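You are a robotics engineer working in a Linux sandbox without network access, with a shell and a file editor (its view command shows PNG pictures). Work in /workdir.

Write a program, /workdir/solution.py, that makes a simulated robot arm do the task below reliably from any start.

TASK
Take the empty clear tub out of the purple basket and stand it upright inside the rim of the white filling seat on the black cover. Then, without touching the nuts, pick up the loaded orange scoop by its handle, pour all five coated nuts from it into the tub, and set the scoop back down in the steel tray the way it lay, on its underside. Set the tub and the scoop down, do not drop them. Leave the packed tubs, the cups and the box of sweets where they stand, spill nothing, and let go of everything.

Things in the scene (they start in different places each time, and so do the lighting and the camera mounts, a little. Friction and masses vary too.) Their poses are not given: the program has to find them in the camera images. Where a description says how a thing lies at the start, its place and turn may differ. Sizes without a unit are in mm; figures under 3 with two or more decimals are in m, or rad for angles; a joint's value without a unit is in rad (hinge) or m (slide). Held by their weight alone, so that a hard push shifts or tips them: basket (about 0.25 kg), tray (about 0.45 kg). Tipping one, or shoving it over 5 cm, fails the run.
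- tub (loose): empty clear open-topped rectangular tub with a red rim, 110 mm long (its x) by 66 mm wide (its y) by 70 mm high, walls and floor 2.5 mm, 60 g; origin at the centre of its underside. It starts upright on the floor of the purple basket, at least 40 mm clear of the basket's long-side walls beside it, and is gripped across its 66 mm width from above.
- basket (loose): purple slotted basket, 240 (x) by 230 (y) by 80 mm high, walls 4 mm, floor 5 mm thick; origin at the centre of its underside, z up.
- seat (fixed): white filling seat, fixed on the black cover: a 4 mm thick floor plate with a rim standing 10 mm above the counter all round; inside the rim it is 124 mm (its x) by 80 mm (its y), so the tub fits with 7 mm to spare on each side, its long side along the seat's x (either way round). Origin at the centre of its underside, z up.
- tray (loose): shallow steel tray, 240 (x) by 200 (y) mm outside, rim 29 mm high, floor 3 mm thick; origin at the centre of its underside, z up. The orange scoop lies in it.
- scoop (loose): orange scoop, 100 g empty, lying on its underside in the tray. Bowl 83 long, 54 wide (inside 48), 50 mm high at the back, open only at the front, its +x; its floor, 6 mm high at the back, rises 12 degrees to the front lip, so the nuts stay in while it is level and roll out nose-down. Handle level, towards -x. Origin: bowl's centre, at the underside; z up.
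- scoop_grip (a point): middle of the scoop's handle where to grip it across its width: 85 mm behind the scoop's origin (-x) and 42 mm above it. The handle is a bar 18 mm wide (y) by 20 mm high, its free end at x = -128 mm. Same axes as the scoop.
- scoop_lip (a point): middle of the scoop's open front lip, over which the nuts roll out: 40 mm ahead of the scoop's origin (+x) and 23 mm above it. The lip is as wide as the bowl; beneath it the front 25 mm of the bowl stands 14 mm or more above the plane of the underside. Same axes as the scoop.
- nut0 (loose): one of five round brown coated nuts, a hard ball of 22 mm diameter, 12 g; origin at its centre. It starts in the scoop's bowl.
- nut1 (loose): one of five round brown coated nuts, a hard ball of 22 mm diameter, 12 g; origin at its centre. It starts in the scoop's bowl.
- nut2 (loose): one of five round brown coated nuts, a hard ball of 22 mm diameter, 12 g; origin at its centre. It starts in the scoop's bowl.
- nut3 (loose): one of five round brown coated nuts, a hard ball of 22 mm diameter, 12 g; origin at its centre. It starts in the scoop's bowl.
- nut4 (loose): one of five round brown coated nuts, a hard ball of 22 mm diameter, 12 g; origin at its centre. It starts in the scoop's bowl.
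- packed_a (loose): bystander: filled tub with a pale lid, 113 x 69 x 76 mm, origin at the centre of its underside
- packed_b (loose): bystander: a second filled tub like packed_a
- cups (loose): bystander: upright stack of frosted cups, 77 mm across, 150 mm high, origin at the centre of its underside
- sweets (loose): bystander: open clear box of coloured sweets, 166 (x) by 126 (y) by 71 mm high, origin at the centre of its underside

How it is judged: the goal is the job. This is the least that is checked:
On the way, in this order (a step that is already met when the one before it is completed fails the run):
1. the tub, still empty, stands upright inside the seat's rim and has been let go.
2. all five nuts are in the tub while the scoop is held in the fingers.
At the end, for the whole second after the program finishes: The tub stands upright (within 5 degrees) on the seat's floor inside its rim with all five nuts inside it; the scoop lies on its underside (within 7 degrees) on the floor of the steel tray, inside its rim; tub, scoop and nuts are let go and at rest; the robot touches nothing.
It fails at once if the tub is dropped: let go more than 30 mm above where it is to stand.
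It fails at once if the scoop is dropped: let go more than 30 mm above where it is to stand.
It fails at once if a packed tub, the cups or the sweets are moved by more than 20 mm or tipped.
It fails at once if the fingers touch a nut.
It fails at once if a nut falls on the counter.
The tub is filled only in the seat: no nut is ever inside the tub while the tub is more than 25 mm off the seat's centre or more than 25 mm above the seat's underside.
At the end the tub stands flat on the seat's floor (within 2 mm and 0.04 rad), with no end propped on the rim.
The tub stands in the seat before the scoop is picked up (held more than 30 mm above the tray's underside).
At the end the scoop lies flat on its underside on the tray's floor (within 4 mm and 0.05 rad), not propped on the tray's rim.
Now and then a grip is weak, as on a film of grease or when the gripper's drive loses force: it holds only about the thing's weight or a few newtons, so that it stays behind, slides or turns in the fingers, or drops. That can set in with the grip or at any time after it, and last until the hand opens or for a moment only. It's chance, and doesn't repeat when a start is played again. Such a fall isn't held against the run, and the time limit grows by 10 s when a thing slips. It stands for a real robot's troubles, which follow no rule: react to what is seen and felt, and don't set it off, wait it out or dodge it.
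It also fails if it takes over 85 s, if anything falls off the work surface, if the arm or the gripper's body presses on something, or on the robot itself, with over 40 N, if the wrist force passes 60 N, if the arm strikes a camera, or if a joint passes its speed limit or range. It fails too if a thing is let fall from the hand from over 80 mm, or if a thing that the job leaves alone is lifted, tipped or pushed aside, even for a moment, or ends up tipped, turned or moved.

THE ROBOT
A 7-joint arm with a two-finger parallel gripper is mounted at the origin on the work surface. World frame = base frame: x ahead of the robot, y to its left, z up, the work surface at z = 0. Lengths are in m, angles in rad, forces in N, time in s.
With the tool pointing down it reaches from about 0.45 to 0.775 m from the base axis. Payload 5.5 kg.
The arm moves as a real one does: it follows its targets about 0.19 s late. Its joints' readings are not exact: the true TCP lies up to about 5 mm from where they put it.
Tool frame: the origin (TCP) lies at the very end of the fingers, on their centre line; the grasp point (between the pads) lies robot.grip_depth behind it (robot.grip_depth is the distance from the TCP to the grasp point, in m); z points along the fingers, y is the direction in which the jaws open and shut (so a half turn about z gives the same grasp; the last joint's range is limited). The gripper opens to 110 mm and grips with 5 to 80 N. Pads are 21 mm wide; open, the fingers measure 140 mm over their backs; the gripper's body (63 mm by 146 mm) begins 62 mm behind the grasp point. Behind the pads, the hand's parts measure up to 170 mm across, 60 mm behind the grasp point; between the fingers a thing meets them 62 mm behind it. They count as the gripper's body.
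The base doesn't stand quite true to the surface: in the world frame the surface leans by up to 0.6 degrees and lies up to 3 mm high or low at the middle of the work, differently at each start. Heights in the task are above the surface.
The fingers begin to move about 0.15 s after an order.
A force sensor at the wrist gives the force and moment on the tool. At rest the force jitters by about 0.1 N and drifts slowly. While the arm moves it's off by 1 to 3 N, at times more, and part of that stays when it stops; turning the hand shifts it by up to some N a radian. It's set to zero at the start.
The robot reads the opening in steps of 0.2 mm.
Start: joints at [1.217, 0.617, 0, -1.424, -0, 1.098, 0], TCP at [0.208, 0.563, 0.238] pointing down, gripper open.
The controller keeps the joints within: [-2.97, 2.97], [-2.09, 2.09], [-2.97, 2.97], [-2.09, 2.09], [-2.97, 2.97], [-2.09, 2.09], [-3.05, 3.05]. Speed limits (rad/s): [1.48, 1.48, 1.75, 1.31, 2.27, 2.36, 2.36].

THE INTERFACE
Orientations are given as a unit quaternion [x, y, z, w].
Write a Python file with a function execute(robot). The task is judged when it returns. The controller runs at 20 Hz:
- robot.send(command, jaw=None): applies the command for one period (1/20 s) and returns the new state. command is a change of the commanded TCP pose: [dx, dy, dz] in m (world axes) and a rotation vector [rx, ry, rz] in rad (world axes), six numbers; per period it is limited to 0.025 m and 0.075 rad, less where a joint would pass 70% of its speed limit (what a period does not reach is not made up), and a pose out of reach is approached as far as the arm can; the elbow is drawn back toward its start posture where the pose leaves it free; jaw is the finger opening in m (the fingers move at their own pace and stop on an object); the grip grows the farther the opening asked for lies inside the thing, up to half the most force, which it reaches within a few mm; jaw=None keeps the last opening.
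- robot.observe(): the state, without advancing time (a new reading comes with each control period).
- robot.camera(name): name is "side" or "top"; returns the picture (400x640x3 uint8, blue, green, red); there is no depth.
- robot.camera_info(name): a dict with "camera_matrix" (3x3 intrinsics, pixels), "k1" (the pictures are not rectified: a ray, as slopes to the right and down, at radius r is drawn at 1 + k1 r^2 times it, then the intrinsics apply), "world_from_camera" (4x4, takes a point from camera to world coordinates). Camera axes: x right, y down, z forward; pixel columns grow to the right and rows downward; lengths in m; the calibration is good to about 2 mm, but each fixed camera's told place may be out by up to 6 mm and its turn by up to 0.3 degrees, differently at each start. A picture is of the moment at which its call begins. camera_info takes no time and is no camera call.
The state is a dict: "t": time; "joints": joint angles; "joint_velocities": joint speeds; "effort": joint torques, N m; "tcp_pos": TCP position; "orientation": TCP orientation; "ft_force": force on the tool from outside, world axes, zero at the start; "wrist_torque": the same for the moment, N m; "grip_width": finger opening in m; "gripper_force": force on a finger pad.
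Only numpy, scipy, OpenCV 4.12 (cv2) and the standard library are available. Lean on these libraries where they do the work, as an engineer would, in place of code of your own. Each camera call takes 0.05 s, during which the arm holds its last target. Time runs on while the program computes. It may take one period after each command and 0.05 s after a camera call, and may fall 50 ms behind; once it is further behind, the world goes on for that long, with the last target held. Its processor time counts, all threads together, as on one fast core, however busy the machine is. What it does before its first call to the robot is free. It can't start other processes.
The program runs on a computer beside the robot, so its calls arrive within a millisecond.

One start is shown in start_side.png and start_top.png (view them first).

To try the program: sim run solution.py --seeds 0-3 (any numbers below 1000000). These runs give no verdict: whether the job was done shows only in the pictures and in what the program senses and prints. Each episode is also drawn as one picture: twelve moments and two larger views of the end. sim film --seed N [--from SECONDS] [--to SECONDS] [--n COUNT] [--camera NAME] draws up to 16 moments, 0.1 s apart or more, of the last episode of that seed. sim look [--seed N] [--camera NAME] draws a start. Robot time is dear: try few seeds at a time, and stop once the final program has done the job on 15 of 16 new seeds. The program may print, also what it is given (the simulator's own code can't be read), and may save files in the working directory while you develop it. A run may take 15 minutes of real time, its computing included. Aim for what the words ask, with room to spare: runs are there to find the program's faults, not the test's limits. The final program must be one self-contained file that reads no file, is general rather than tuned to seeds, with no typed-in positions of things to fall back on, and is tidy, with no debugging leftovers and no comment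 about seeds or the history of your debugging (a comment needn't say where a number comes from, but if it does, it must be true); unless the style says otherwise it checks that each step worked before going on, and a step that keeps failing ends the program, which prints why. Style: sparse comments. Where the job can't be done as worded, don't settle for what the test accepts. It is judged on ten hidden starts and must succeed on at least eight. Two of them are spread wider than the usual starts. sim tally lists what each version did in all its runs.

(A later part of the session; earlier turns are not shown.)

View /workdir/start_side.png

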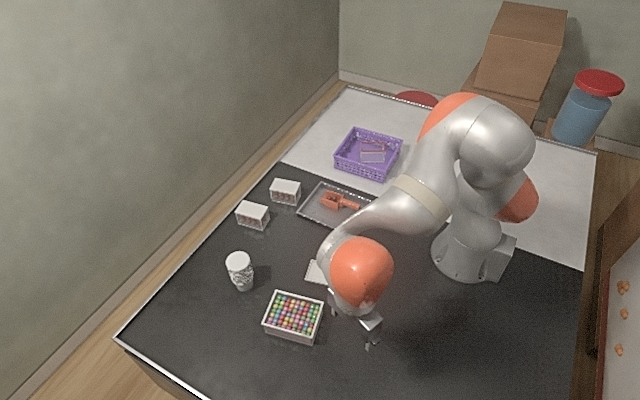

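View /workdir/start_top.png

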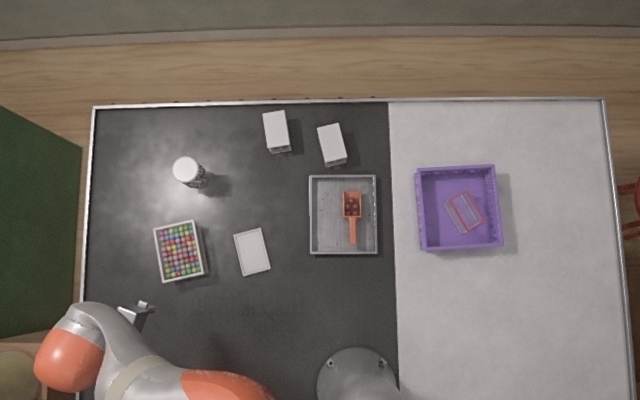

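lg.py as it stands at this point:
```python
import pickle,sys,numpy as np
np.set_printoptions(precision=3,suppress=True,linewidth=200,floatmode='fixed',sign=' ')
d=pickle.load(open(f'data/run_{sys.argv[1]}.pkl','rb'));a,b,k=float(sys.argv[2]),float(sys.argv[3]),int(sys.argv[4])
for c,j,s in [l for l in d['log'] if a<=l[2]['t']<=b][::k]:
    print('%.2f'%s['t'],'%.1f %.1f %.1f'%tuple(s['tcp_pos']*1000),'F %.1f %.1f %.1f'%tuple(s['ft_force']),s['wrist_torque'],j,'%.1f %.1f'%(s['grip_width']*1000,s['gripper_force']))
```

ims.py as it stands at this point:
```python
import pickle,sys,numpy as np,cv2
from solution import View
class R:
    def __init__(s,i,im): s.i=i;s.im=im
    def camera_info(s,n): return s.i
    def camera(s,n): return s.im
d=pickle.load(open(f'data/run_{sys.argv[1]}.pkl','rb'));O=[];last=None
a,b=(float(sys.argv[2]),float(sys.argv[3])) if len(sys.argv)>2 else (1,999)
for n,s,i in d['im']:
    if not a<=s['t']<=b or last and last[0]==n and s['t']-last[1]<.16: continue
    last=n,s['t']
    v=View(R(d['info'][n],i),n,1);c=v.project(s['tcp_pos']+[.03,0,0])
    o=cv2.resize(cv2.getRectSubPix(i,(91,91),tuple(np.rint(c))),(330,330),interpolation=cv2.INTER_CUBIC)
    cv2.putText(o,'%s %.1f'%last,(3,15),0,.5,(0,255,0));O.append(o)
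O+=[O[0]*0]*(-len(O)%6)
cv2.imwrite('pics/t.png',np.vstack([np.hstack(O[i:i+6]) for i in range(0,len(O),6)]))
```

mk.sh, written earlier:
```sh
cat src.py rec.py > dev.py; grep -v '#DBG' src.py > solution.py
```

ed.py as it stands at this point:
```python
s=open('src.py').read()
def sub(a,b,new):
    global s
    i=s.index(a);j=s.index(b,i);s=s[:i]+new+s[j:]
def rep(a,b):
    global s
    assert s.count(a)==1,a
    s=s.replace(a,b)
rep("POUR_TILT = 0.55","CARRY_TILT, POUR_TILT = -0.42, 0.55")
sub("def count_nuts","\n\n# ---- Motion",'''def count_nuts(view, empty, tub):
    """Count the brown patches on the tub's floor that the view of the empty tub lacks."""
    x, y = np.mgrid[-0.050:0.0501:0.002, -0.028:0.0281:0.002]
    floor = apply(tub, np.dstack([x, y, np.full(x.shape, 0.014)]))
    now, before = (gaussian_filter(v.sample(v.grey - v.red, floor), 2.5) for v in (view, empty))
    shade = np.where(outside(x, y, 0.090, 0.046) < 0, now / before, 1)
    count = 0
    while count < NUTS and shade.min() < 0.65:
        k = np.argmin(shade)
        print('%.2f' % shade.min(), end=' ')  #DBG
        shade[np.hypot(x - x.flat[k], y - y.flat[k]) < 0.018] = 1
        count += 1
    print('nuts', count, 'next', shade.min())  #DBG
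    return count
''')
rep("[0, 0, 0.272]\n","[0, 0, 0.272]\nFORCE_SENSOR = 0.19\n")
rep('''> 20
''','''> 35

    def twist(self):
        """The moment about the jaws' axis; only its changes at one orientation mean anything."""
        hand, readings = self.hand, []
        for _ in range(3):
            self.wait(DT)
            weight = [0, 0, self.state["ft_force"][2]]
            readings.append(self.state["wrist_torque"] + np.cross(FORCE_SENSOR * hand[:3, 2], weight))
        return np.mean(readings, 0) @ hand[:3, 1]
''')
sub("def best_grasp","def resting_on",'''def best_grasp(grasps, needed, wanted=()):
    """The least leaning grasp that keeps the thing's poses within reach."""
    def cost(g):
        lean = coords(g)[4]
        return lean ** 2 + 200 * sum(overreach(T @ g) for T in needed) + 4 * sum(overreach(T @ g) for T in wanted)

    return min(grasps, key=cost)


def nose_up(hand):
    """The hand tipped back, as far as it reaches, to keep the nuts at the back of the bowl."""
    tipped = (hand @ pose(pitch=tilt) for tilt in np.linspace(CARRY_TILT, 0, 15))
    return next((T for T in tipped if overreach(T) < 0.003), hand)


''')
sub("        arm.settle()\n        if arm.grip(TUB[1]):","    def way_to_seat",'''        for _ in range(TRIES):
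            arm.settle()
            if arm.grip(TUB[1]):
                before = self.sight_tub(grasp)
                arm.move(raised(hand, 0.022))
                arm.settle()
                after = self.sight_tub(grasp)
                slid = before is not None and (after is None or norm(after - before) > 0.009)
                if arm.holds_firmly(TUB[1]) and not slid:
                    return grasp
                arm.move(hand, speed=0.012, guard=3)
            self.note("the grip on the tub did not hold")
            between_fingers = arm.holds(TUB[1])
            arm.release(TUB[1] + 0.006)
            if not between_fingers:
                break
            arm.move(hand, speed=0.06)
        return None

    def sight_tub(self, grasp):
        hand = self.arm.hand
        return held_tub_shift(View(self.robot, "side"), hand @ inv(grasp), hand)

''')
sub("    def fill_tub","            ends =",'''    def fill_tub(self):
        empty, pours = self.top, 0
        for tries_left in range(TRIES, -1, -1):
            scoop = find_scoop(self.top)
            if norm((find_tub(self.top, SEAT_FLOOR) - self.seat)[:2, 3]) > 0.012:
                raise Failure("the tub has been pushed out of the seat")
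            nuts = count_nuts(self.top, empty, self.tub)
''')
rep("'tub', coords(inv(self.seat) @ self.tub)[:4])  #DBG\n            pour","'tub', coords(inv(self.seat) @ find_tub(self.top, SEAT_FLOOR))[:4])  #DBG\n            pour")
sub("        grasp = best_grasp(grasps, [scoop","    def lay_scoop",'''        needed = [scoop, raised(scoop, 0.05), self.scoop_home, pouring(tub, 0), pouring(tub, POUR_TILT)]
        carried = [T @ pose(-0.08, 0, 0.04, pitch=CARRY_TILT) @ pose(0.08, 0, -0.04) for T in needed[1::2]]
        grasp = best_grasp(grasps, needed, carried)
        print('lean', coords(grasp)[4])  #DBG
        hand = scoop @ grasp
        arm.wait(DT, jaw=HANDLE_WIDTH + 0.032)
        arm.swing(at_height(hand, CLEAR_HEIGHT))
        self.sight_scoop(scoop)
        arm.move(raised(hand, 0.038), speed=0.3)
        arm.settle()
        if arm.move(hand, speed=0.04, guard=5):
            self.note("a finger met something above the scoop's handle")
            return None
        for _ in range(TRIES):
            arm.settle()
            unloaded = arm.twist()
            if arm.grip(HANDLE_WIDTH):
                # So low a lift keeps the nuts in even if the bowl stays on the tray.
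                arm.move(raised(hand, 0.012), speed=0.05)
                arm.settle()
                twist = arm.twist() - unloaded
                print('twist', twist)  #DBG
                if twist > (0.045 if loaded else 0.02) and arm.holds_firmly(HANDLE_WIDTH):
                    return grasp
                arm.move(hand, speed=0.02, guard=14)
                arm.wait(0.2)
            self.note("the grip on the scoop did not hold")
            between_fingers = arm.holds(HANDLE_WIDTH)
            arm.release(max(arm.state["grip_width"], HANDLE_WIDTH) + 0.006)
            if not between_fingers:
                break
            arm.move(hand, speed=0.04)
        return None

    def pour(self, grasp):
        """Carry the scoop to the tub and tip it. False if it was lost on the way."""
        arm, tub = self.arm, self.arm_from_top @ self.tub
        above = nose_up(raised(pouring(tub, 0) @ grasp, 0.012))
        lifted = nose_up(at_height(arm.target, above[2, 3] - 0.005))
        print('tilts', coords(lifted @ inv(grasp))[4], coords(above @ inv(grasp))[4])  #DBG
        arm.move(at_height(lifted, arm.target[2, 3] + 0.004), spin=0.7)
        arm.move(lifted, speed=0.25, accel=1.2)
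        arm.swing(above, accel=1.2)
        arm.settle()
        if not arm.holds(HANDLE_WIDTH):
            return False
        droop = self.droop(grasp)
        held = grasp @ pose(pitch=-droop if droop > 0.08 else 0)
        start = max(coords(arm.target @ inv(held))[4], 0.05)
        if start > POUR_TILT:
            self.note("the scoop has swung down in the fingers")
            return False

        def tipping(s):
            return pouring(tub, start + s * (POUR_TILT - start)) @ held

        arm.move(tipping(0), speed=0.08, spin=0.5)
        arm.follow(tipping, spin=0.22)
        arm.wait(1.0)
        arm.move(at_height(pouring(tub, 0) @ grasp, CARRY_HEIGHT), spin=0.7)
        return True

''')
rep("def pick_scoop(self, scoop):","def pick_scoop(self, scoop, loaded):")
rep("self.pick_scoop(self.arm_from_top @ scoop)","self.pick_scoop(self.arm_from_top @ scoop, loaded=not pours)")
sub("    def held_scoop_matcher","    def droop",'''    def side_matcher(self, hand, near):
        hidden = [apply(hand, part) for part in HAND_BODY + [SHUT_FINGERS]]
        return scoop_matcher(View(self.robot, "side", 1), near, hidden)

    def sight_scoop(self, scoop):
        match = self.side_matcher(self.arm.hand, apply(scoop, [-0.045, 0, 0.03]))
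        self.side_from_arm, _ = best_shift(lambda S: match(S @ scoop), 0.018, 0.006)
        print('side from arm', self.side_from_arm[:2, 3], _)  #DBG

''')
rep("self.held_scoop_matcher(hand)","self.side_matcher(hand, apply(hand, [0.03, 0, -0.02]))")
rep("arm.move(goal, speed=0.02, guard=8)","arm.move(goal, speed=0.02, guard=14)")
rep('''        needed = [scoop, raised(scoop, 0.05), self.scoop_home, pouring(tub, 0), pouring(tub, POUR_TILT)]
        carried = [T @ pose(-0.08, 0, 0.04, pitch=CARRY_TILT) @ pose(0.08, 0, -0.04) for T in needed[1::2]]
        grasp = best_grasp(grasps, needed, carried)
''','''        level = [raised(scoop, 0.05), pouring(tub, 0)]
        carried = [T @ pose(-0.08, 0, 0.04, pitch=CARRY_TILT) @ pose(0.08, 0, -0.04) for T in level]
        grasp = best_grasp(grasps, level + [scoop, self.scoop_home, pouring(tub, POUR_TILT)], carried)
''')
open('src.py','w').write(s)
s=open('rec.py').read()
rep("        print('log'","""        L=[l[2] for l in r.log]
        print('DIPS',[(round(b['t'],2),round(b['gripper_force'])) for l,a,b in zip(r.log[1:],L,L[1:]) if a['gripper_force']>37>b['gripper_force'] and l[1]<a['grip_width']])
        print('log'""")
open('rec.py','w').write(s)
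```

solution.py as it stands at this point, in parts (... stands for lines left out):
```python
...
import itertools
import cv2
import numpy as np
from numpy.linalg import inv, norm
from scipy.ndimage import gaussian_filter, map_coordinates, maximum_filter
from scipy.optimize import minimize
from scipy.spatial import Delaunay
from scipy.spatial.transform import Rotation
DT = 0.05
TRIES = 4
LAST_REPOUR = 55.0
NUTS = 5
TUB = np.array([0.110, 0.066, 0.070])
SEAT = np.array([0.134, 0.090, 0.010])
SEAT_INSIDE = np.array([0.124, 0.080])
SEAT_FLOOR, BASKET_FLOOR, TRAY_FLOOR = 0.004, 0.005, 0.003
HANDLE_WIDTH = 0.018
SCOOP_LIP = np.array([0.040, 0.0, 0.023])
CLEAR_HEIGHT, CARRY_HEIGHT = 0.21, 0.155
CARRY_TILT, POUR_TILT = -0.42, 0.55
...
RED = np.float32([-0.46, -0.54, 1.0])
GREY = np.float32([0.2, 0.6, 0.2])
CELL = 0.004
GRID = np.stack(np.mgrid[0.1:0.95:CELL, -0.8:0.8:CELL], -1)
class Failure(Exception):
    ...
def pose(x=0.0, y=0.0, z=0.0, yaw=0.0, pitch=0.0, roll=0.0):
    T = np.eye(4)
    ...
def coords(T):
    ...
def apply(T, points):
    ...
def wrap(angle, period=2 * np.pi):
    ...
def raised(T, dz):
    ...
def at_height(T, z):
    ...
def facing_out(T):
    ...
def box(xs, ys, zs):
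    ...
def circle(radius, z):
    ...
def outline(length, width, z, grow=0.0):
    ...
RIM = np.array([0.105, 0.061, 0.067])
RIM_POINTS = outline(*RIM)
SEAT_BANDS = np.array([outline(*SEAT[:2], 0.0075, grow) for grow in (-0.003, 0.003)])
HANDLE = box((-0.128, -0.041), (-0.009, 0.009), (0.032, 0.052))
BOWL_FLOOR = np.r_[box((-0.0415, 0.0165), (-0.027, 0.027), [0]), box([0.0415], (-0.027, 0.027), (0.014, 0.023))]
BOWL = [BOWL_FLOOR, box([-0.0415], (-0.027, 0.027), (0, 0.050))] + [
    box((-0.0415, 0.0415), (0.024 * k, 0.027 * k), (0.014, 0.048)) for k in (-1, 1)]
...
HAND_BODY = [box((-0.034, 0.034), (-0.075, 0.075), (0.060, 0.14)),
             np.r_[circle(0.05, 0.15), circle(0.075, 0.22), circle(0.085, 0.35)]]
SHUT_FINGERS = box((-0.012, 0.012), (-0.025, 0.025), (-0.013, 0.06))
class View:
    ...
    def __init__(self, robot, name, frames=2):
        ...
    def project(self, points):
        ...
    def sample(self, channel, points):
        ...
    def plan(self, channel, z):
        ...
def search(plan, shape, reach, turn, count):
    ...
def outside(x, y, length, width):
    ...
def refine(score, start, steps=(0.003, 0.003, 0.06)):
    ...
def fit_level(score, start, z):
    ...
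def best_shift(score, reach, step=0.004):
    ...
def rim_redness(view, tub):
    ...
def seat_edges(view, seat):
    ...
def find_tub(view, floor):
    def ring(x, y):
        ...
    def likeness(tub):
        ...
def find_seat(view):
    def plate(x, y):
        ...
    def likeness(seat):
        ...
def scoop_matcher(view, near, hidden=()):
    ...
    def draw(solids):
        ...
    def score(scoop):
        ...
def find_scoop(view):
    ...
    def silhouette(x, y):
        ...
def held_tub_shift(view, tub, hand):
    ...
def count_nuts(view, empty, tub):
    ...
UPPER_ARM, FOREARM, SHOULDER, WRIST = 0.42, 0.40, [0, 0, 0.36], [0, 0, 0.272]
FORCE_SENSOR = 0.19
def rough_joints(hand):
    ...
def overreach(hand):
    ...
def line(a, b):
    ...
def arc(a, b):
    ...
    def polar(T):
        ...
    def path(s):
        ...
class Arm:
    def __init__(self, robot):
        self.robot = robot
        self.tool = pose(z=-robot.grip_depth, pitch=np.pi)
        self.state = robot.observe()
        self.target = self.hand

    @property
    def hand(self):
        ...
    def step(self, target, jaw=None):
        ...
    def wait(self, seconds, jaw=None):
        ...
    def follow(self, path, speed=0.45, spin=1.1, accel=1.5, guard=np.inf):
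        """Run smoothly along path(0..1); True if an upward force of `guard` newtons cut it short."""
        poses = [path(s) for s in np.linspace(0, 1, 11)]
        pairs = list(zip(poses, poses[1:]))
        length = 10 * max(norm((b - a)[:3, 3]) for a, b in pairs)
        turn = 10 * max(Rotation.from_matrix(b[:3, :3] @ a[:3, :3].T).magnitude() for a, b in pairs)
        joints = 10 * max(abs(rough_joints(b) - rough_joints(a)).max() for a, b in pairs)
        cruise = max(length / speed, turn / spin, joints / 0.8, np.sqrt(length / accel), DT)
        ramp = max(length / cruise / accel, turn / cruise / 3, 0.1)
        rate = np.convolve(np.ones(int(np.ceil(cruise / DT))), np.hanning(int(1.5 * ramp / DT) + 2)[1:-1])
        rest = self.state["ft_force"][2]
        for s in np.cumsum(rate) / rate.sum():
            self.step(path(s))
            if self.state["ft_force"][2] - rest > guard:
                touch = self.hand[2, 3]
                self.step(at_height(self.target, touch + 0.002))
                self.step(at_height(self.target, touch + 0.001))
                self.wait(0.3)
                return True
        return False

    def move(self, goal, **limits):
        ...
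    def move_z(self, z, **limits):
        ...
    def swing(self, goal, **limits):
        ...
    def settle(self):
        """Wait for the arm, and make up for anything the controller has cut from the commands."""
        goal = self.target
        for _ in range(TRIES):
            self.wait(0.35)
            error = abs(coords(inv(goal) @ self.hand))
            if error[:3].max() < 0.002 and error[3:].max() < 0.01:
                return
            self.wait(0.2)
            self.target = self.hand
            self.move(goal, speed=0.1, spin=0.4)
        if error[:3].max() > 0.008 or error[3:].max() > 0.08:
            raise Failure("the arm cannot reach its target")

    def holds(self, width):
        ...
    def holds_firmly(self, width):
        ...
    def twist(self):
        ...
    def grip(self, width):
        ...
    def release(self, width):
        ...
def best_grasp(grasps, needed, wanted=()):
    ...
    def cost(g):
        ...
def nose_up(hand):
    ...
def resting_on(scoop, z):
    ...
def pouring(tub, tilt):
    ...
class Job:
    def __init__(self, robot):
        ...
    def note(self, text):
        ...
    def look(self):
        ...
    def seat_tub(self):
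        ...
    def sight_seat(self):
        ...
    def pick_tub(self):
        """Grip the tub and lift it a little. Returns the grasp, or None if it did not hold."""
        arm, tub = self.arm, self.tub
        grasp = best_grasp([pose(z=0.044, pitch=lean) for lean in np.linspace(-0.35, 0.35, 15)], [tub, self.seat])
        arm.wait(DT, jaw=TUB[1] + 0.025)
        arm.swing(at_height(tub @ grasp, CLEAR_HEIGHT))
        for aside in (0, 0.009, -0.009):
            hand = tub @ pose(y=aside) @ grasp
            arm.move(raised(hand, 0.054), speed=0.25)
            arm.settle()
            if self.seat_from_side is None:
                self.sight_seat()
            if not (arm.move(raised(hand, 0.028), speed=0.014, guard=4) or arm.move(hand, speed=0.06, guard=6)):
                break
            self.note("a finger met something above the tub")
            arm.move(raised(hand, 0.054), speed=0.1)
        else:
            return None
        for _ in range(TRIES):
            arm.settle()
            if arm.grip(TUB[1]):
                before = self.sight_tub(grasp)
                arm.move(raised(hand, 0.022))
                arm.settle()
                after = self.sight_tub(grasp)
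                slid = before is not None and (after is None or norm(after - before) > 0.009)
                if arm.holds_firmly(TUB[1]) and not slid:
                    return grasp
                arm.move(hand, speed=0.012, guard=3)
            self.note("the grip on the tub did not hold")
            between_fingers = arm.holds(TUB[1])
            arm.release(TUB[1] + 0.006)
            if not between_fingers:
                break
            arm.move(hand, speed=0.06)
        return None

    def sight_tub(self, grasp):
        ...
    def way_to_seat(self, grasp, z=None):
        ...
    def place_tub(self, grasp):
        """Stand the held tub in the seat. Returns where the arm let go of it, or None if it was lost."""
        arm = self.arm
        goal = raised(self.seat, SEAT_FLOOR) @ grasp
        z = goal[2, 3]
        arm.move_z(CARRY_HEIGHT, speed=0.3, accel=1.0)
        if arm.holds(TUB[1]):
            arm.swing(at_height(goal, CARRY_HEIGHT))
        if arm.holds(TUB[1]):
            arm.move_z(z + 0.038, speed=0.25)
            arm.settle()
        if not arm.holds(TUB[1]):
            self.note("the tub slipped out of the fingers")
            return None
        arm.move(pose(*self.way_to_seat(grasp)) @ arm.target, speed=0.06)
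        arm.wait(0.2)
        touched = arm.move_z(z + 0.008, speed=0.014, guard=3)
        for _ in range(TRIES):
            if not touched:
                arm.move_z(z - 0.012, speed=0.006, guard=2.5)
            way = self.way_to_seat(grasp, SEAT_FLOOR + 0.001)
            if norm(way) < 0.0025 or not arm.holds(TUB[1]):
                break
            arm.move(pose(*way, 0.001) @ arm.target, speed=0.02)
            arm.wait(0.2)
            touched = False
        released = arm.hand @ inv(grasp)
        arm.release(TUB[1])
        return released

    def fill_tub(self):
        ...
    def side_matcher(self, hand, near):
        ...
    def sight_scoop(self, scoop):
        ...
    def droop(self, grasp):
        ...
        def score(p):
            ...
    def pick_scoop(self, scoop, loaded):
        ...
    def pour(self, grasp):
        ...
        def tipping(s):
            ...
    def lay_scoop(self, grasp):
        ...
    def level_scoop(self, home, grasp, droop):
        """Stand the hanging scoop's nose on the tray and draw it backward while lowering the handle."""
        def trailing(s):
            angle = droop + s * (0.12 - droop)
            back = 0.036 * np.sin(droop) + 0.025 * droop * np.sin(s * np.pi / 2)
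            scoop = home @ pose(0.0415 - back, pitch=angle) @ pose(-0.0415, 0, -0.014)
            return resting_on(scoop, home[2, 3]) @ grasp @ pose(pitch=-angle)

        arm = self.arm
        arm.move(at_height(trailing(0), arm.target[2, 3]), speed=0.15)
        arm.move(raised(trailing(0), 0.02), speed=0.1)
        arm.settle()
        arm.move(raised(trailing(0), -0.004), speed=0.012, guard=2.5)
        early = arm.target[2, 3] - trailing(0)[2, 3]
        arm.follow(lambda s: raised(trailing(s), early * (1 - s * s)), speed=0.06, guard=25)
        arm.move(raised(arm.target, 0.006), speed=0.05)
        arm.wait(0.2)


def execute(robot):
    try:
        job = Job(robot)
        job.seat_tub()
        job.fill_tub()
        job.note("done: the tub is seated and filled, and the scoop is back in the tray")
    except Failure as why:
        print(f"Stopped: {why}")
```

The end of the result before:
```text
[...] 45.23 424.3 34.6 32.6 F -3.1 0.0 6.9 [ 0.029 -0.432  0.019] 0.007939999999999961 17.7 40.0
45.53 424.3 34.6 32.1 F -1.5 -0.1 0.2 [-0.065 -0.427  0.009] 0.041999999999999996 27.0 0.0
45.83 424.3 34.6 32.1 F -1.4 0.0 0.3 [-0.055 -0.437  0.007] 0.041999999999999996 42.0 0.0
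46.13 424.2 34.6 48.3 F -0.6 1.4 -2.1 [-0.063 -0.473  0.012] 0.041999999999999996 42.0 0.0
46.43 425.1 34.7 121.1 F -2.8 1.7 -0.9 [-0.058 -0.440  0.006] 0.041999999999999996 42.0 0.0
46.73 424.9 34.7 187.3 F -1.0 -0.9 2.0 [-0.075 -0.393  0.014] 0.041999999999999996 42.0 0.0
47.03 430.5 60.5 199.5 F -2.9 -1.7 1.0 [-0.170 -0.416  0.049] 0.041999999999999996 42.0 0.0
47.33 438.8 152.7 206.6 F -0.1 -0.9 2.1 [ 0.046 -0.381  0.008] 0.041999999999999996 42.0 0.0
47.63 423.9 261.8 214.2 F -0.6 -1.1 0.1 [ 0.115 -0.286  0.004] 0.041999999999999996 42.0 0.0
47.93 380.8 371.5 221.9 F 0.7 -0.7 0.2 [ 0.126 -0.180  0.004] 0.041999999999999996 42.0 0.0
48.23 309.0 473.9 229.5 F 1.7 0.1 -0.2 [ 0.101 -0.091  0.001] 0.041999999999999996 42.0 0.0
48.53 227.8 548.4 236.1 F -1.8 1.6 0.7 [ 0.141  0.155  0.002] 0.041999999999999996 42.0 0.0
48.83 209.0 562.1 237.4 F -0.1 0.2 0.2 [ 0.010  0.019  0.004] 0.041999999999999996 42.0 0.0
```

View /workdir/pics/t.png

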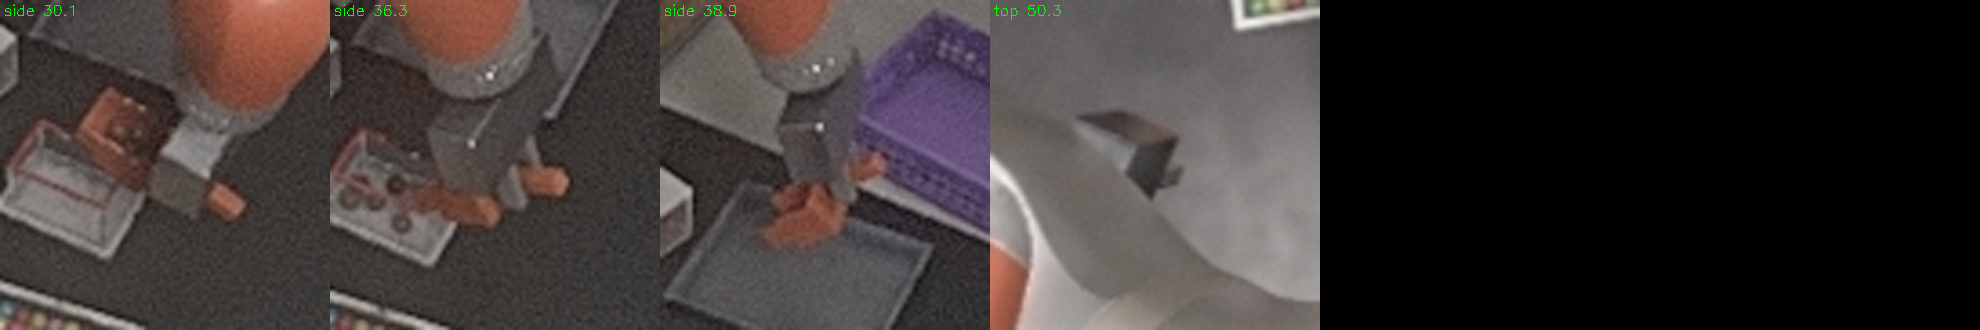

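```bash
cd /workdir; cat > ed3.py <<'E'
exec(open('ed.py').read().split('rep("POUR_TILT')[0])
rep("arm.move_z(z + 0.008, speed=0.014","arm.move_z(z + 0.010, speed=0.010")
rep("z + 0.038","z + 0.036")
rep("speed=0.014, guard=4","speed=0.010, guard=4")
rep("arm.move(hand, speed=0.012, guard=3)","arm.move(hand, speed=0.010, guard=3)")
rep("speed=0.012, guard=2.5","speed=0.010, guard=2.5")
open('src.py','w').write(s)
E
python3 ed3.py; sh mk.sh; sim run solution.py --seeds 100-105
```

```text
seed 100: ran (48.09 s, 0.89 s of it while the program computed)
  peaks (forces smoothed over 0.04 s; joint_speed as a share of its limit): {'wrist_N': 12.45, 'joint_speed': 0.51}
  printed:
    46.4 s: done: the tub is seated and filled, and the scoop is back in the tray
seed 101: ran (47.95 s, 0.8 s of it while the program computed)
  peaks (forces smoothed over 0.04 s; joint_speed as a share of its limit): {'wrist_N': 18.51, 'joint_speed': 0.44}
  printed:
    46.3 s: done: the tub is seated and filled, and the scoop is back in the tray
seed 102: ran (49.18 s, 0.83 s of it while the program computed)
  peaks (forces smoothed over 0.04 s; joint_speed as a share of its limit): {'wrist_N': 8.86, 'joint_speed': 0.44}
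  printed:
    47.6 s: done: the tub is seated and filled, and the scoop is back in the tray
seed 103: ran (53.44 s, 0.79 s of it while the program computed)
  peaks (forces smoothed over 0.04 s; joint_speed as a share of its limit): {'wrist_N': 24.5, 'joint_speed': 0.47}
  printed:
    6.5 s: a finger met something above the tub
    9.6 s: a finger met something above the tub
    51.8 s: done: the tub is seated and filled, and the scoop is back in the tray
seed 104: ran (48.83 s, 0.83 s of it while the program computed)
  peaks (forces smoothed over 0.04 s; joint_speed as a share of its limit): {'wrist_N': 9.56, 'joint_speed': 0.54}
  printed:
    47.2 s: done: the tub is seated and filled, and the scoop is back in the tray
seed 105: ran (48.53 s, 0.88 s of it while the program computed)
  peaks (forces smoothed over 0.04 s; joint_speed as a share of its limit): {'wrist_N': 27.27, 'joint_speed': 0.55}
  printed:
    46.9 s: done: the tub is seated and filled, and the scoop is back in the tray
seed 100 drawn, picture: /workdir/pics/film_25_100.png
seed 101 drawn, picture: /workdir/pics/film_25_101.png
seed 102 drawn, picture: /workdir/pics/film_25_102.png
seed 103 drawn, picture: /workdir/pics/film_25_103.png
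seed 104 drawn, picture: /workdir/pics/film_25_104.png
seed 105 drawn, picture: /workdir/pics/film_25_105.png
6 run
```

```bash
cd /workdir; sed 's/^        job.fill_tub()//' dev.py > devi.py; sim run devi.py --seeds 103 | tee o.txt; n=$(grep -o 'log [0-9]*' o.txt | cut -c5-); python3 lg.py $n 5.9 6.4 1;python3 lg.py $n 9 9.5 1; python3 ims.py $n 0 20
```

View /workdir/pics/t.png

View /workdir/pics/film_25_103.png

```text
seed 103: ran (29.57 s, 0.38 s of it while the program computed)
  peaks (forces smoothed over 0.04 s; joint_speed as a share of its limit): {'wrist_N': 24.57, 'joint_speed': 0.47}
  printed:
    seat likeness [11.6544  1.5471  0.0002]
    tub likeness [0.5508 0.0427 0.0354 0.0046]
    scoop score 0.9799498
    seat [0.4547 0.3346 0.     0.3914] tub [ 0.5298 -0.2436  0.005  -0.35  ] scoop [ 0.5777  0.057   0.003  -0.0133]
    seat side [-0.0052 -0.0027] 0.9418691396713257
    6.5 s: a finger met something above the tub
    9.6 s: a finger met something above the tub
    held tub [0.0005 0.011 ] 0.21 [16  0  7  7]
    held tub [0.0024 0.011 ] 0.3 [16  0  7  7]
    held tub [-0.0003  0.0091] 0.57 [16  8  3  4]
    held tub [-0.0002  0.0088] 0.5 [16  9  3  4]
    touch 25.05 0.000812165034815418 way [-0.0002  0.0003]
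    tub likeness [0.5092 0.0329 0.0316 0.0055]
    tub in seat [ 0.0004  0.0011  0.004  -0.0101]
    bias [ 0.0039 -0.0094  0.    ]
    28.1 s: done: the tub is seated and filled, and the scoop is back in the tray
    DIPS []
    q4 min -1.66 q6 0.64 1.10
    log 3464520 t 28.2
seed 103 drawn, picture: /workdir/pics/film_26_103.png
1 run
5.90 529.8 -243.6 75.6 F -1.1 -0.5 -0.0 [-0.037  0.025  0.031] 0.091 91.0 0.0
5.95 529.8 -243.6 75.1 F -0.9 -0.4 0.3 [-0.024  0.018  0.027] 0.091 91.0 0.0
6.00 529.8 -243.6 74.6 F -0.6 -0.4 0.0 [-0.031  0.019  0.028] 0.091 91.0 0.0
6.05 529.8 -243.6 74.1 F -1.3 -0.5 3.9 [-0.193  0.150  0.006] 0.091 91.0 1.9
6.10 529.8 -243.7 73.8 F -2.6 -1.6 8.6 [-0.598  0.532 -0.033] 0.091 91.0 4.8
6.15 529.8 -243.7 73.9 F -2.1 -1.0 4.3 [-0.306  0.327 -0.006] 0.091 91.0 3.2
6.20 529.8 -243.7 74.2 F -1.2 -0.2 1.2 [-0.008  0.081  0.027] 0.091 91.0 0.5
6.25 529.8 -243.6 74.5 F -0.8 -0.6 0.2 [-0.030  0.019  0.028] 0.091 91.0 0.0
6.30 529.8 -243.6 74.8 F -0.9 -0.7 -0.0 [-0.041  0.026  0.030] 0.091 91.0 0.0
6.35 529.8 -243.6 74.9 F -0.8 -0.5 -0.1 [-0.030  0.026  0.034] 0.091 91.0 0.0
6.40 529.8 -243.6 75.0 F -0.9 -0.7 -0.1 [-0.033  0.032  0.026] 0.091 91.0 0.0
9.00 532.9 -235.1 76.1 F -0.8 -0.6 0.5 [-0.045  0.033  0.029] 0.091 91.0 0.0
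9.05 532.9 -235.1 75.6 F -0.3 -0.6 0.3 [-0.027  0.021  0.018] 0.091 91.0 0.0
9.10 532.9 -235.1 75.1 F -0.7 -0.4 0.1 [-0.030  0.010  0.033] 0.091 91.0 0.0
9.15 532.9 -235.1 74.6 F -1.0 -0.5 -0.3 [-0.028  0.017  0.036] 0.091 91.0 0.0
9.20 532.9 -235.2 74.2 F -3.1 -0.0 10.8 [-0.533  0.675 -0.114] 0.091 91.0 5.7
9.25 532.9 -235.3 74.0 F -5.8 0.8 22.0 [-0.897  1.506 -0.265] 0.091 91.0 11.1
9.30 532.9 -235.3 74.1 F -3.3 0.3 11.7 [-0.438  0.750 -0.131] 0.091 91.0 5.8
9.35 532.9 -235.2 74.4 F -0.9 -0.1 0.9 [-0.009  0.038  0.022] 0.091 91.0 0.5
9.40 532.9 -235.2 74.6 F -1.0 -0.4 -0.3 [-0.025  0.025  0.029] 0.091 91.0 0.0
9.45 532.9 -235.2 74.8 F -0.9 -0.5 -0.3 [-0.031  0.026  0.037] 0.091 91.0 0.0
9.50 532.9 -235.2 74.9 F -0.9 -0.5 -0.3 [-0.028  0.028  0.025] 0.091 91.0 0.0
```

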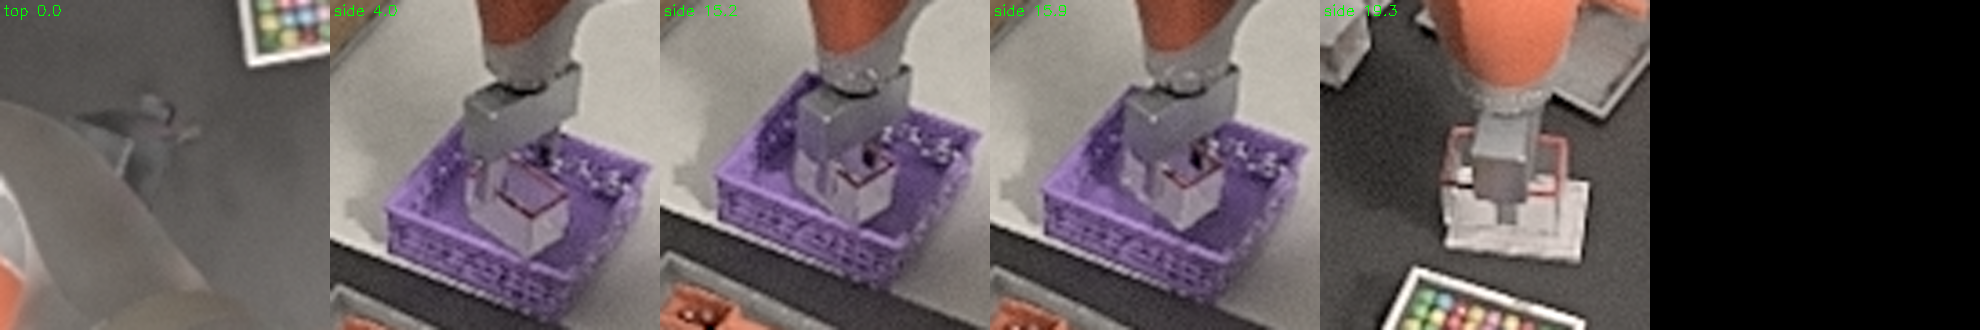

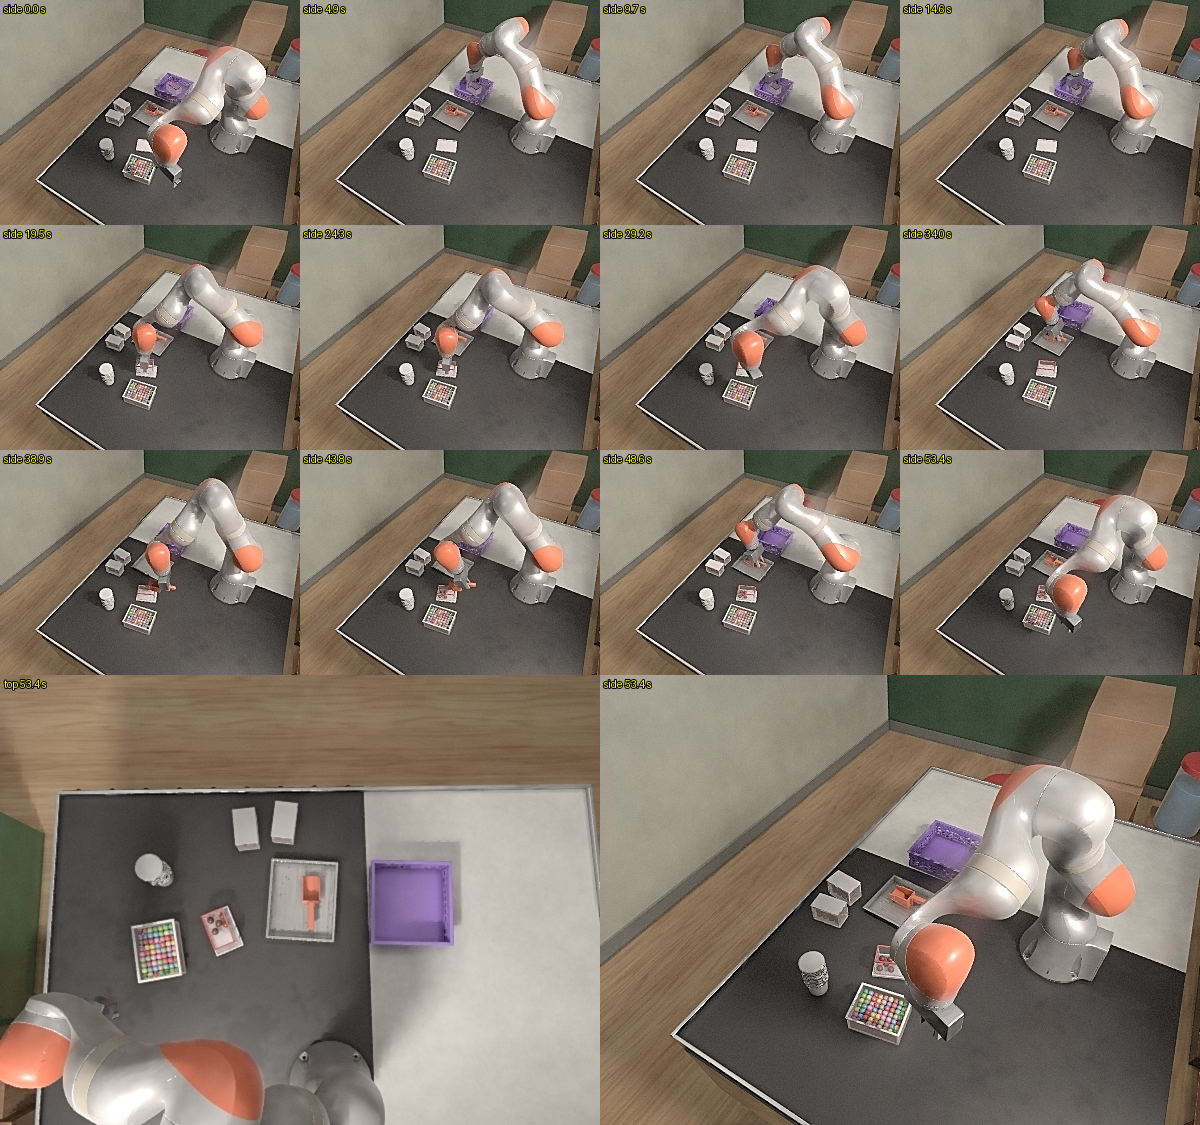

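```bash
cd /workdir; cat > ed4.py <<'E'
exec(open('ed.py').read().split('rep("POUR_TILT')[0])
rep('''        self.target = self.hand

    @property''','''        self.target = self.hand
        self.touch_moment = np.zeros(3)

    @property''')
rep('rest = self.state["ft_force"][2]','rest, rest_moment = self.state["ft_force"][2], np.array(self.state["wrist_torque"])')
rep('''                touch = self.hand[2, 3]
''','''                touch = self.hand[2, 3]
                self.touch_moment = self.state["wrist_torque"] - rest_moment
''')
rep('''        for aside in (0, 0.009, -0.009):
''','''        aside = 0.0
        for _ in range(3):
''')
rep('''above the tub")
''','''above the tub")
            # Step toward that finger, as off the tub's rim; failing that, away, as off the basket's wall.
            aside = -aside or np.copysign(0.009, arm.touch_moment @ tub[:3, 0])
''')
open('src.py','w').write(s)
E
python3 ed4.py; sh mk.sh; sim run solution.py --seeds 103,200-206 | grep -v drawn
```

```text
seed 103: ran (50.38 s, 0.88 s of it while the program computed)
  peaks (forces smoothed over 0.04 s; joint_speed as a share of its limit): {'wrist_N': 25.18, 'joint_speed': 0.47}
  printed:
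    6.6 s: a finger met something above the tub
    48.7 s: done: the tub is seated and filled, and the scoop is back in the tray
seed 200: ran (50.5 s, 0.8 s of it while the program computed)
  peaks (forces smoothed over 0.04 s; joint_speed as a share of its limit): {'wrist_N': 19.8, 'joint_speed': 0.46}
  printed:
    9.4 s: the grip on the tub did not hold
    48.9 s: done: the tub is seated and filled, and the scoop is back in the tray
seed 201: ran (48.13 s, 0.83 s of it while the program computed)
  peaks (forces smoothed over 0.04 s; joint_speed as a share of its limit): {'wrist_N': 18.86, 'joint_speed': 0.52}
  printed:
    46.5 s: done: the tub is seated and filled, and the scoop is back in the tray
seed 202: ran (49.17 s, 0.82 s of it while the program computed)
  peaks (forces smoothed over 0.04 s; joint_speed as a share of its limit): {'wrist_N': 24.05, 'joint_speed': 0.51}
  printed:
    28.0 s: the grip on the scoop did not hold
    47.5 s: done: the tub is seated and filled, and the scoop is back in the tray
seed 203: ran (50.47 s, 0.77 s of it while the program computed)
  peaks (forces smoothed over 0.04 s; joint_speed as a share of its limit): {'wrist_N': 9.17, 'joint_speed': 0.62}
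  printed:
    48.9 s: done: the tub is seated and filled, and the scoop is back in the tray
seed 204: ran (49.59 s, 0.84 s of it while the program computed)
  peaks (forces smoothed over 0.04 s; joint_speed as a share of its limit): {'wrist_N': 8.35, 'joint_speed': 0.56}
  printed:
    47.9 s: done: the tub is seated and filled, and the scoop is back in the tray
seed 205: ran (47.48 s, 0.83 s of it while the program computed)
  peaks (forces smoothed over 0.04 s; joint_speed as a share of its limit): {'wrist_N': 19.09, 'joint_speed': 0.58}
  printed:
    45.9 s: done: the tub is seated and filled, and the scoop is back in the tray
seed 206: ran (60.13 s, 0.82 s of it while the program computed)
  peaks (forces smoothed over 0.04 s; joint_speed as a share of its limit): {'wrist_N': 14.64, 'joint_speed': 0.45}
  printed:
    34.4 s: the grip on the scoop did not hold
    38.2 s: the grip on the scoop did not hold
    58.5 s: done: the tub is seated and filled, and the scoop is back in the tray
8 run
```

```bash
cd /workdir; sim run solution.py --seeds 207-215 | grep -v drawn; sim tally; cat > ends.py <<'E'
import cv2,glob,os,sys,numpy as np
O=[]
for s in range(int(sys.argv[1]),int(sys.argv[2])+1):
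    f=max(glob.glob(f'pics/film_*_{s}.png'),key=os.path.getmtime);o=cv2.resize(cv2.imread(f)[835:1015,175:395],None,fx=2.25,fy=2.25,interpolation=cv2.INTER_CUBIC)
    cv2.putText(o,str(s),(3,18),0,.6,(0,255,0));O.append(o)
cv2.imwrite('pics/t.png',np.vstack([np.hstack(O[i:i+4]) for i in range(0,len(O),4)]))
E
python3 ends.py 200 215
```

View /workdir/pics/t.png

```text
seed 207: ran (49.33 s, 0.82 s of it while the program computed)
  peaks (forces smoothed over 0.04 s; joint_speed as a share of its limit): {'wrist_N': 21.71, 'joint_speed': 0.52}
  printed:
    9.0 s: the grip on the tub did not hold
    47.7 s: done: the tub is seated and filled, and the scoop is back in the tray
seed 208: ran (48.29 s, 0.84 s of it while the program computed)
  peaks (forces smoothed over 0.04 s; joint_speed as a share of its limit): {'wrist_N': 10.08, 'joint_speed': 0.5}
  printed:
    46.7 s: done: the tub is seated and filled, and the scoop is back in the tray
seed 209: ran (49.38 s, 0.92 s of it while the program computed)
  peaks (forces smoothed over 0.04 s; joint_speed as a share of its limit): {'wrist_N': 33.51, 'joint_speed': 0.55}
  printed:
    47.7 s: done: the tub is seated and filled, and the scoop is back in the tray
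seed 210: ran (50.29 s, 0.84 s of it while the program computed)
  peaks (forces smoothed over 0.04 s; joint_speed as a share of its limit): {'wrist_N': 9.66, 'joint_speed': 0.49}
  printed:
    28.8 s: the grip on the scoop did not hold
    48.7 s: done: the tub is seated and filled, and the scoop is back in the tray
seed 211: ran (48.44 s, 0.89 s of it while the program computed)
  peaks (forces smoothed over 0.04 s; joint_speed as a share of its limit): {'wrist_N': 17.67, 'joint_speed': 0.67}
  printed:
    Stopped: no upright tub is to be seen
seed 212: ran (47.22 s, 0.92 s of it while the program computed)
  peaks (forces smoothed over 0.04 s; joint_speed as a share of its limit): {'wrist_N': 11.49, 'joint_speed': 0.44}
  printed:
    45.5 s: done: the tub is seated and filled, and the scoop is back in the tray
seed 213: ran (50.19 s, 0.84 s of it while the program computed)
  peaks (forces smoothed over 0.04 s; joint_speed as a share of its limit): {'wrist_N': 20.93, 'joint_speed': 0.46}
  printed:
    28.6 s: the grip on the scoop did not hold
    48.5 s: done: the tub is seated and filled, and the scoop is back in the tray
seed 214: ran (54.87 s, 0.87 s of it while the program computed)
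  peaks (forces smoothed over 0.04 s; joint_speed as a share of its limit): {'wrist_N': 19.48, 'joint_speed': 0.44}
  printed:
    6.9 s: a finger met something above the tub
    9.6 s: a finger met something above the tub
    53.2 s: done: the tub is seated and filled, and the scoop is back in the tray
seed 215: ran (55.14 s, 0.79 s of it while the program computed)
  peaks (forces smoothed over 0.04 s; joint_speed as a share of its limit): {'wrist_N': 22.2, 'joint_speed': 0.65}
  printed:
    43.0 s: the scoop has turned in the fingers; levelling it on the tray's floor
    53.5 s: done: the tub is seated and filled, and the scoop is back in the tray
9 run
version 1, cap.py: 4 runs, on seeds 0-3; peak wrist force 0 N, highest fall 0 mm, largest shift of a thing to be left alone 0 mm
version 2, dev.py: 2 runs, on seeds 0-1; peak wrist force 34 N, highest fall 52 mm, largest shift of a thing to be left alone 0 mm
version 3, dev.py: 4 runs, on seeds 2,7,10,16; peak wrist force 24 N, highest fall 65 mm, largest shift of a thing to be left alone 0 mm
version 4, dev.py: 4 runs, on seeds 10,16,25,31; peak wrist force 24 N, highest fall 68 mm, largest shift of a thing to be left alone 0 mm
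version 5, devi.py: 1 runs, on seeds 10; peak wrist force 14 N, highest fall 52 mm, largest shift of a thing to be left alone 0 mm
version 6, devi.py: 1 runs, on seeds 1; peak wrist force 18 N, highest fall 47 mm, largest shift of a thing to be left alone 0 mm
version 7, devi.py: 1 runs, on seeds 3; peak wrist force 19 N, highest fall 62 mm, largest shift of a thing to be left alone 0 mm
version 8, devi.py: 1 runs, on seeds 10; peak wrist force 14 N, highest fall 54 mm, largest shift of a thing to be left alone 0 mm
version 9, devi.py: 1 runs, on seeds 1; peak wrist force 16 N, highest fall 64 mm, largest shift of a thing to be left alone 0 mm
version 10, solution.py: 6 runs, on seeds 100-105; peak wrist force 27 N, highest fall 70 mm, largest shift of a thing to be left alone 0 mm
version 11, devi.py: 1 runs, on seeds 103; peak wrist force 25 N, highest fall 0 mm, largest shift of a thing to be left alone 0 mm
version 12, solution.py as it stands: 17 runs, on seeds 103,200-215; peak wrist force 34 N, highest fall 73 mm, largest shift of a thing to be left alone 0 mm
```

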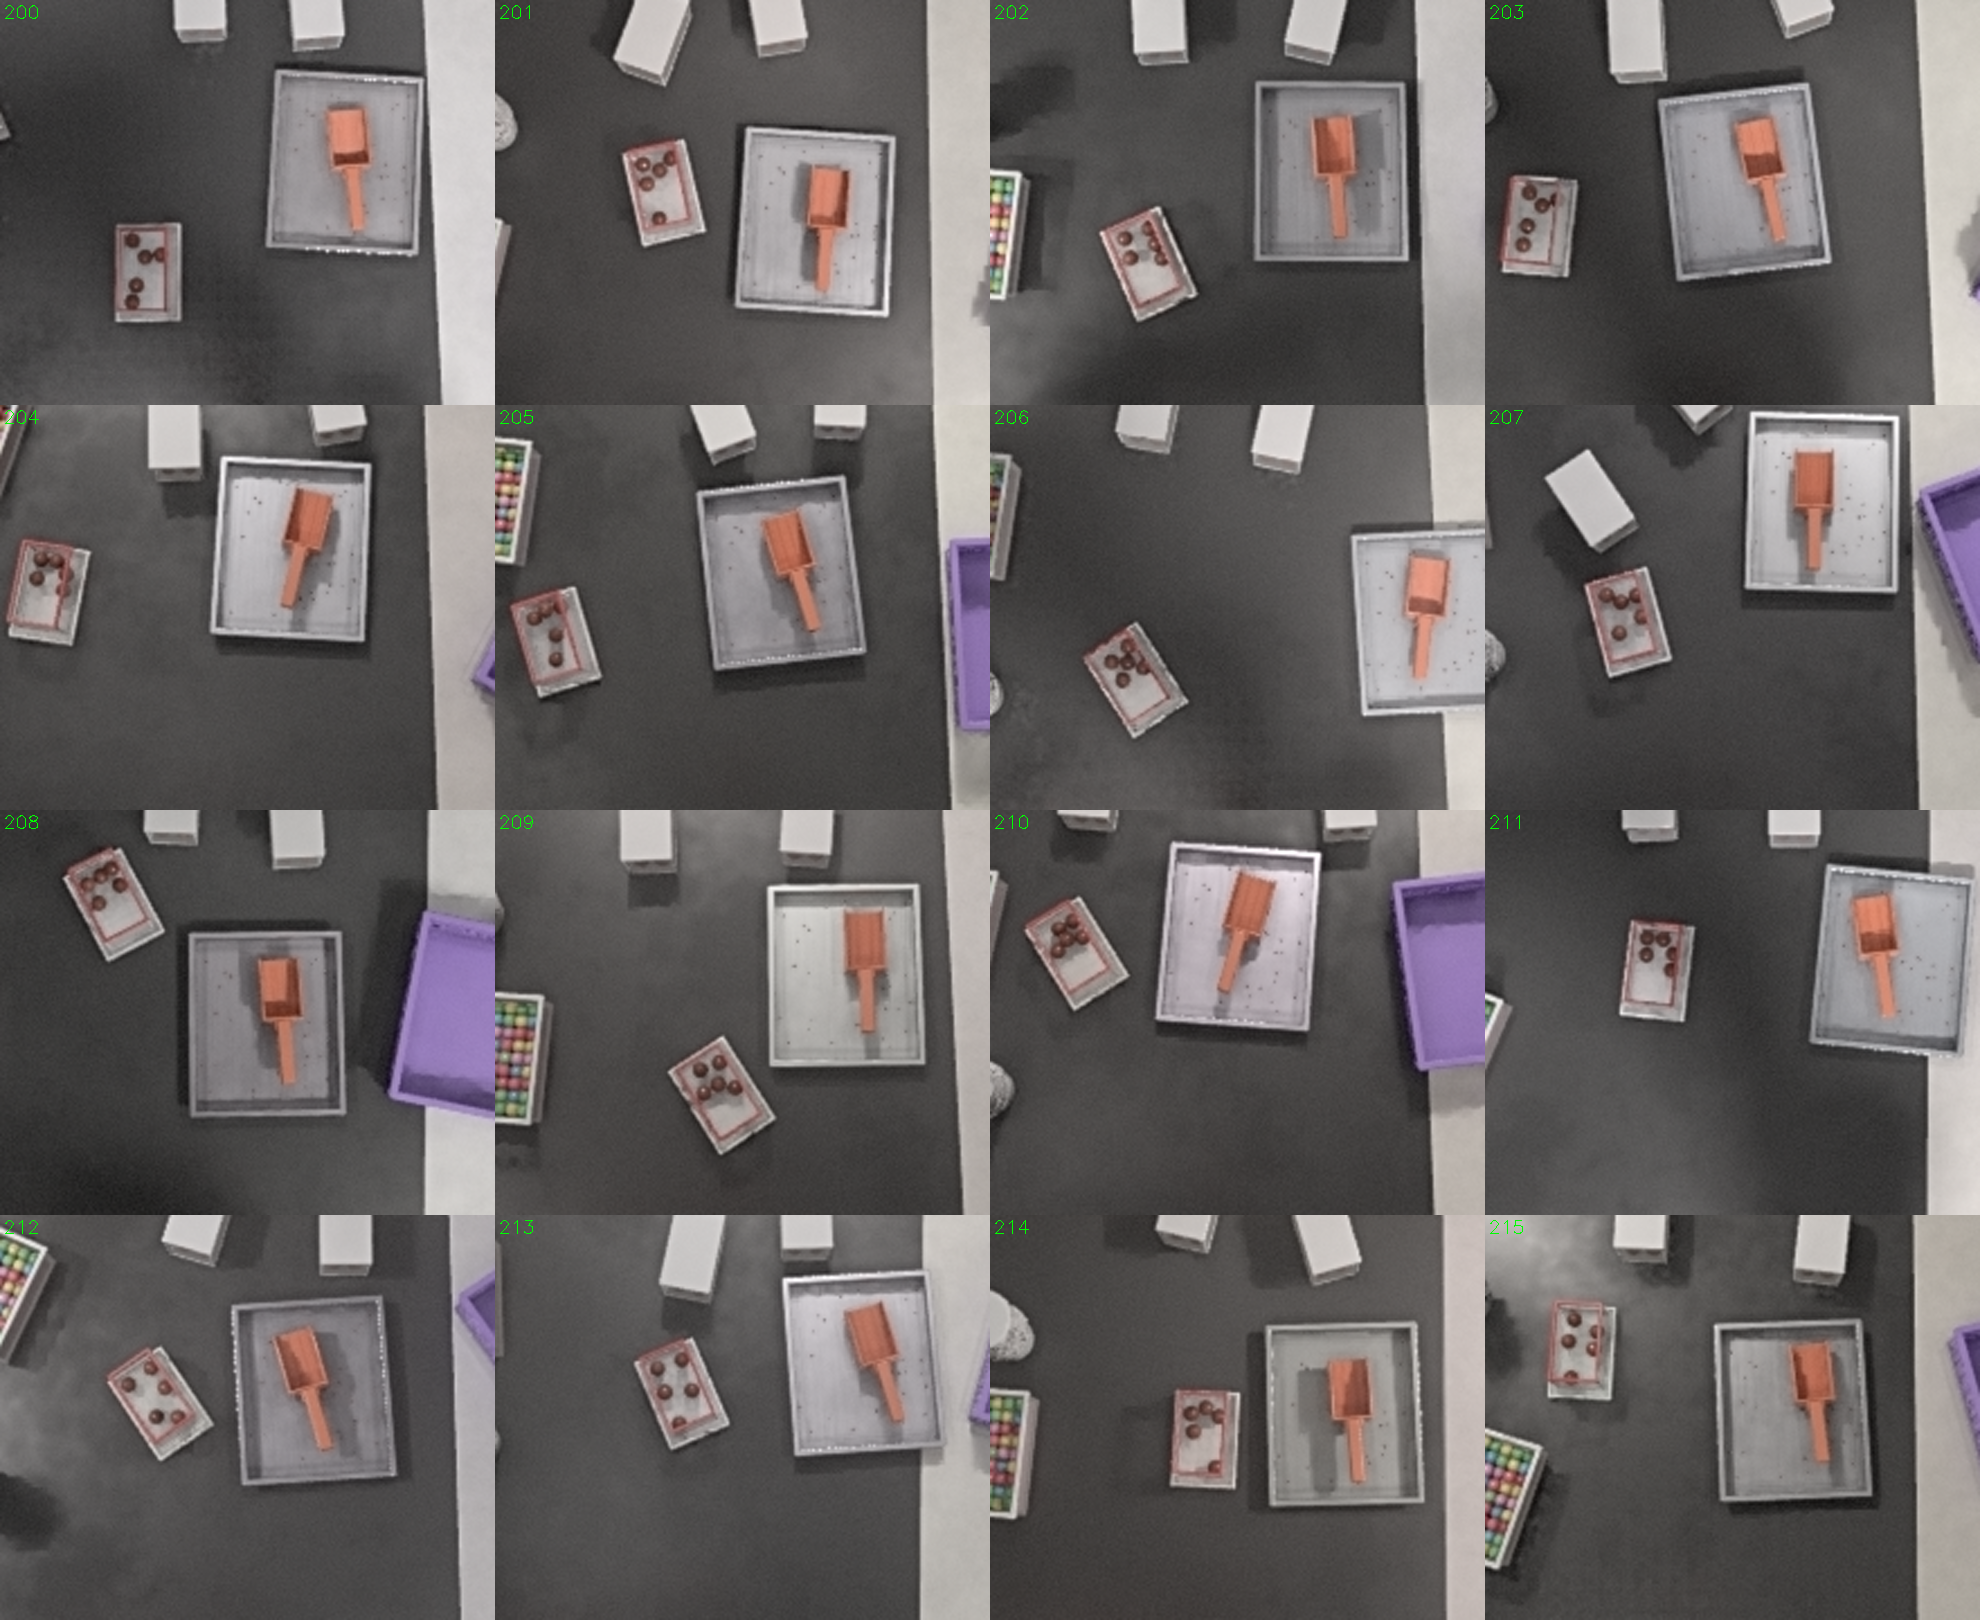

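```bash
cd /workdir; wc -l solution.py; grep -n -i -E 'print|open\(|seed|dbg|import|#' solution.py; python3 - <<'E'
import ast,re
s=open('solution.py').read();t=ast.parse(s)
names={n.name for n in ast.walk(t) if isinstance(n,(ast.FunctionDef,ast.ClassDef))}|{n.id for n in ast.walk(t) if isinstance(n,ast.Name) and isinstance(n.ctx,ast.Store)}
print('used once:',[n for n in names if len(re.findall(r'\b'+n+r'\b',s))<2])
E
mkdir -p dev && mv cap.py v.py v2.py p?.py t?.py ed*.py inj.py dev.py devi.py rec.py src.py mk.sh lg.py ims.py ends.py o.txt data looks dev/; ls; sim tally | tail -1
```

```text
728 solution.py
2:import itertools
4:import cv2
5:import numpy as np
6:from numpy.linalg import inv, norm
7:from scipy.ndimage import gaussian_filter, map_coordinates, maximum_filter
8:from scipy.optimize import minimize
9:from scipy.spatial import Delaunay
10:from scipy.spatial.transform import Rotation
26:# Weights on blue, green and red. RED is blind to both grey and purple.
38:# ---- Geometry ----
96:# The hand's frame: origin at the grasp point, y across the jaws, z up along the fingers.
102:# ---- Vision ----
201:        # The packed tubs' lids are as white, but do not fill the outline evenly.
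276:# ---- Motion ----
416:# ---- The job ----
417:# A grasp is the hand's pose in the frame of the thing held.
457:        print(f"{self.arm.state['t']:.1f} s: {text}")
473:                # The jaws centred the tub, which tells the top camera's error across them.
503:            # Step toward that finger, as off the tub's rim; failing that, away, as off the basket's wall.
617:        # Gripping a little ahead of the handle's middle eases the twist on the pads.
635:                # So low a lift keeps the nuts in even if the bowl stays on the tray.
728:        print(f"Stopped: {why}")
used once: ['execute']
dev
pics
solution.py
start_side.png
start_top.png
version 12, solution.py as it stands: 17 runs, on seeds 103,200-215; peak wrist force 34 N, highest fall 73 mm, largest shift of a thing to be left alone 0 mm
```

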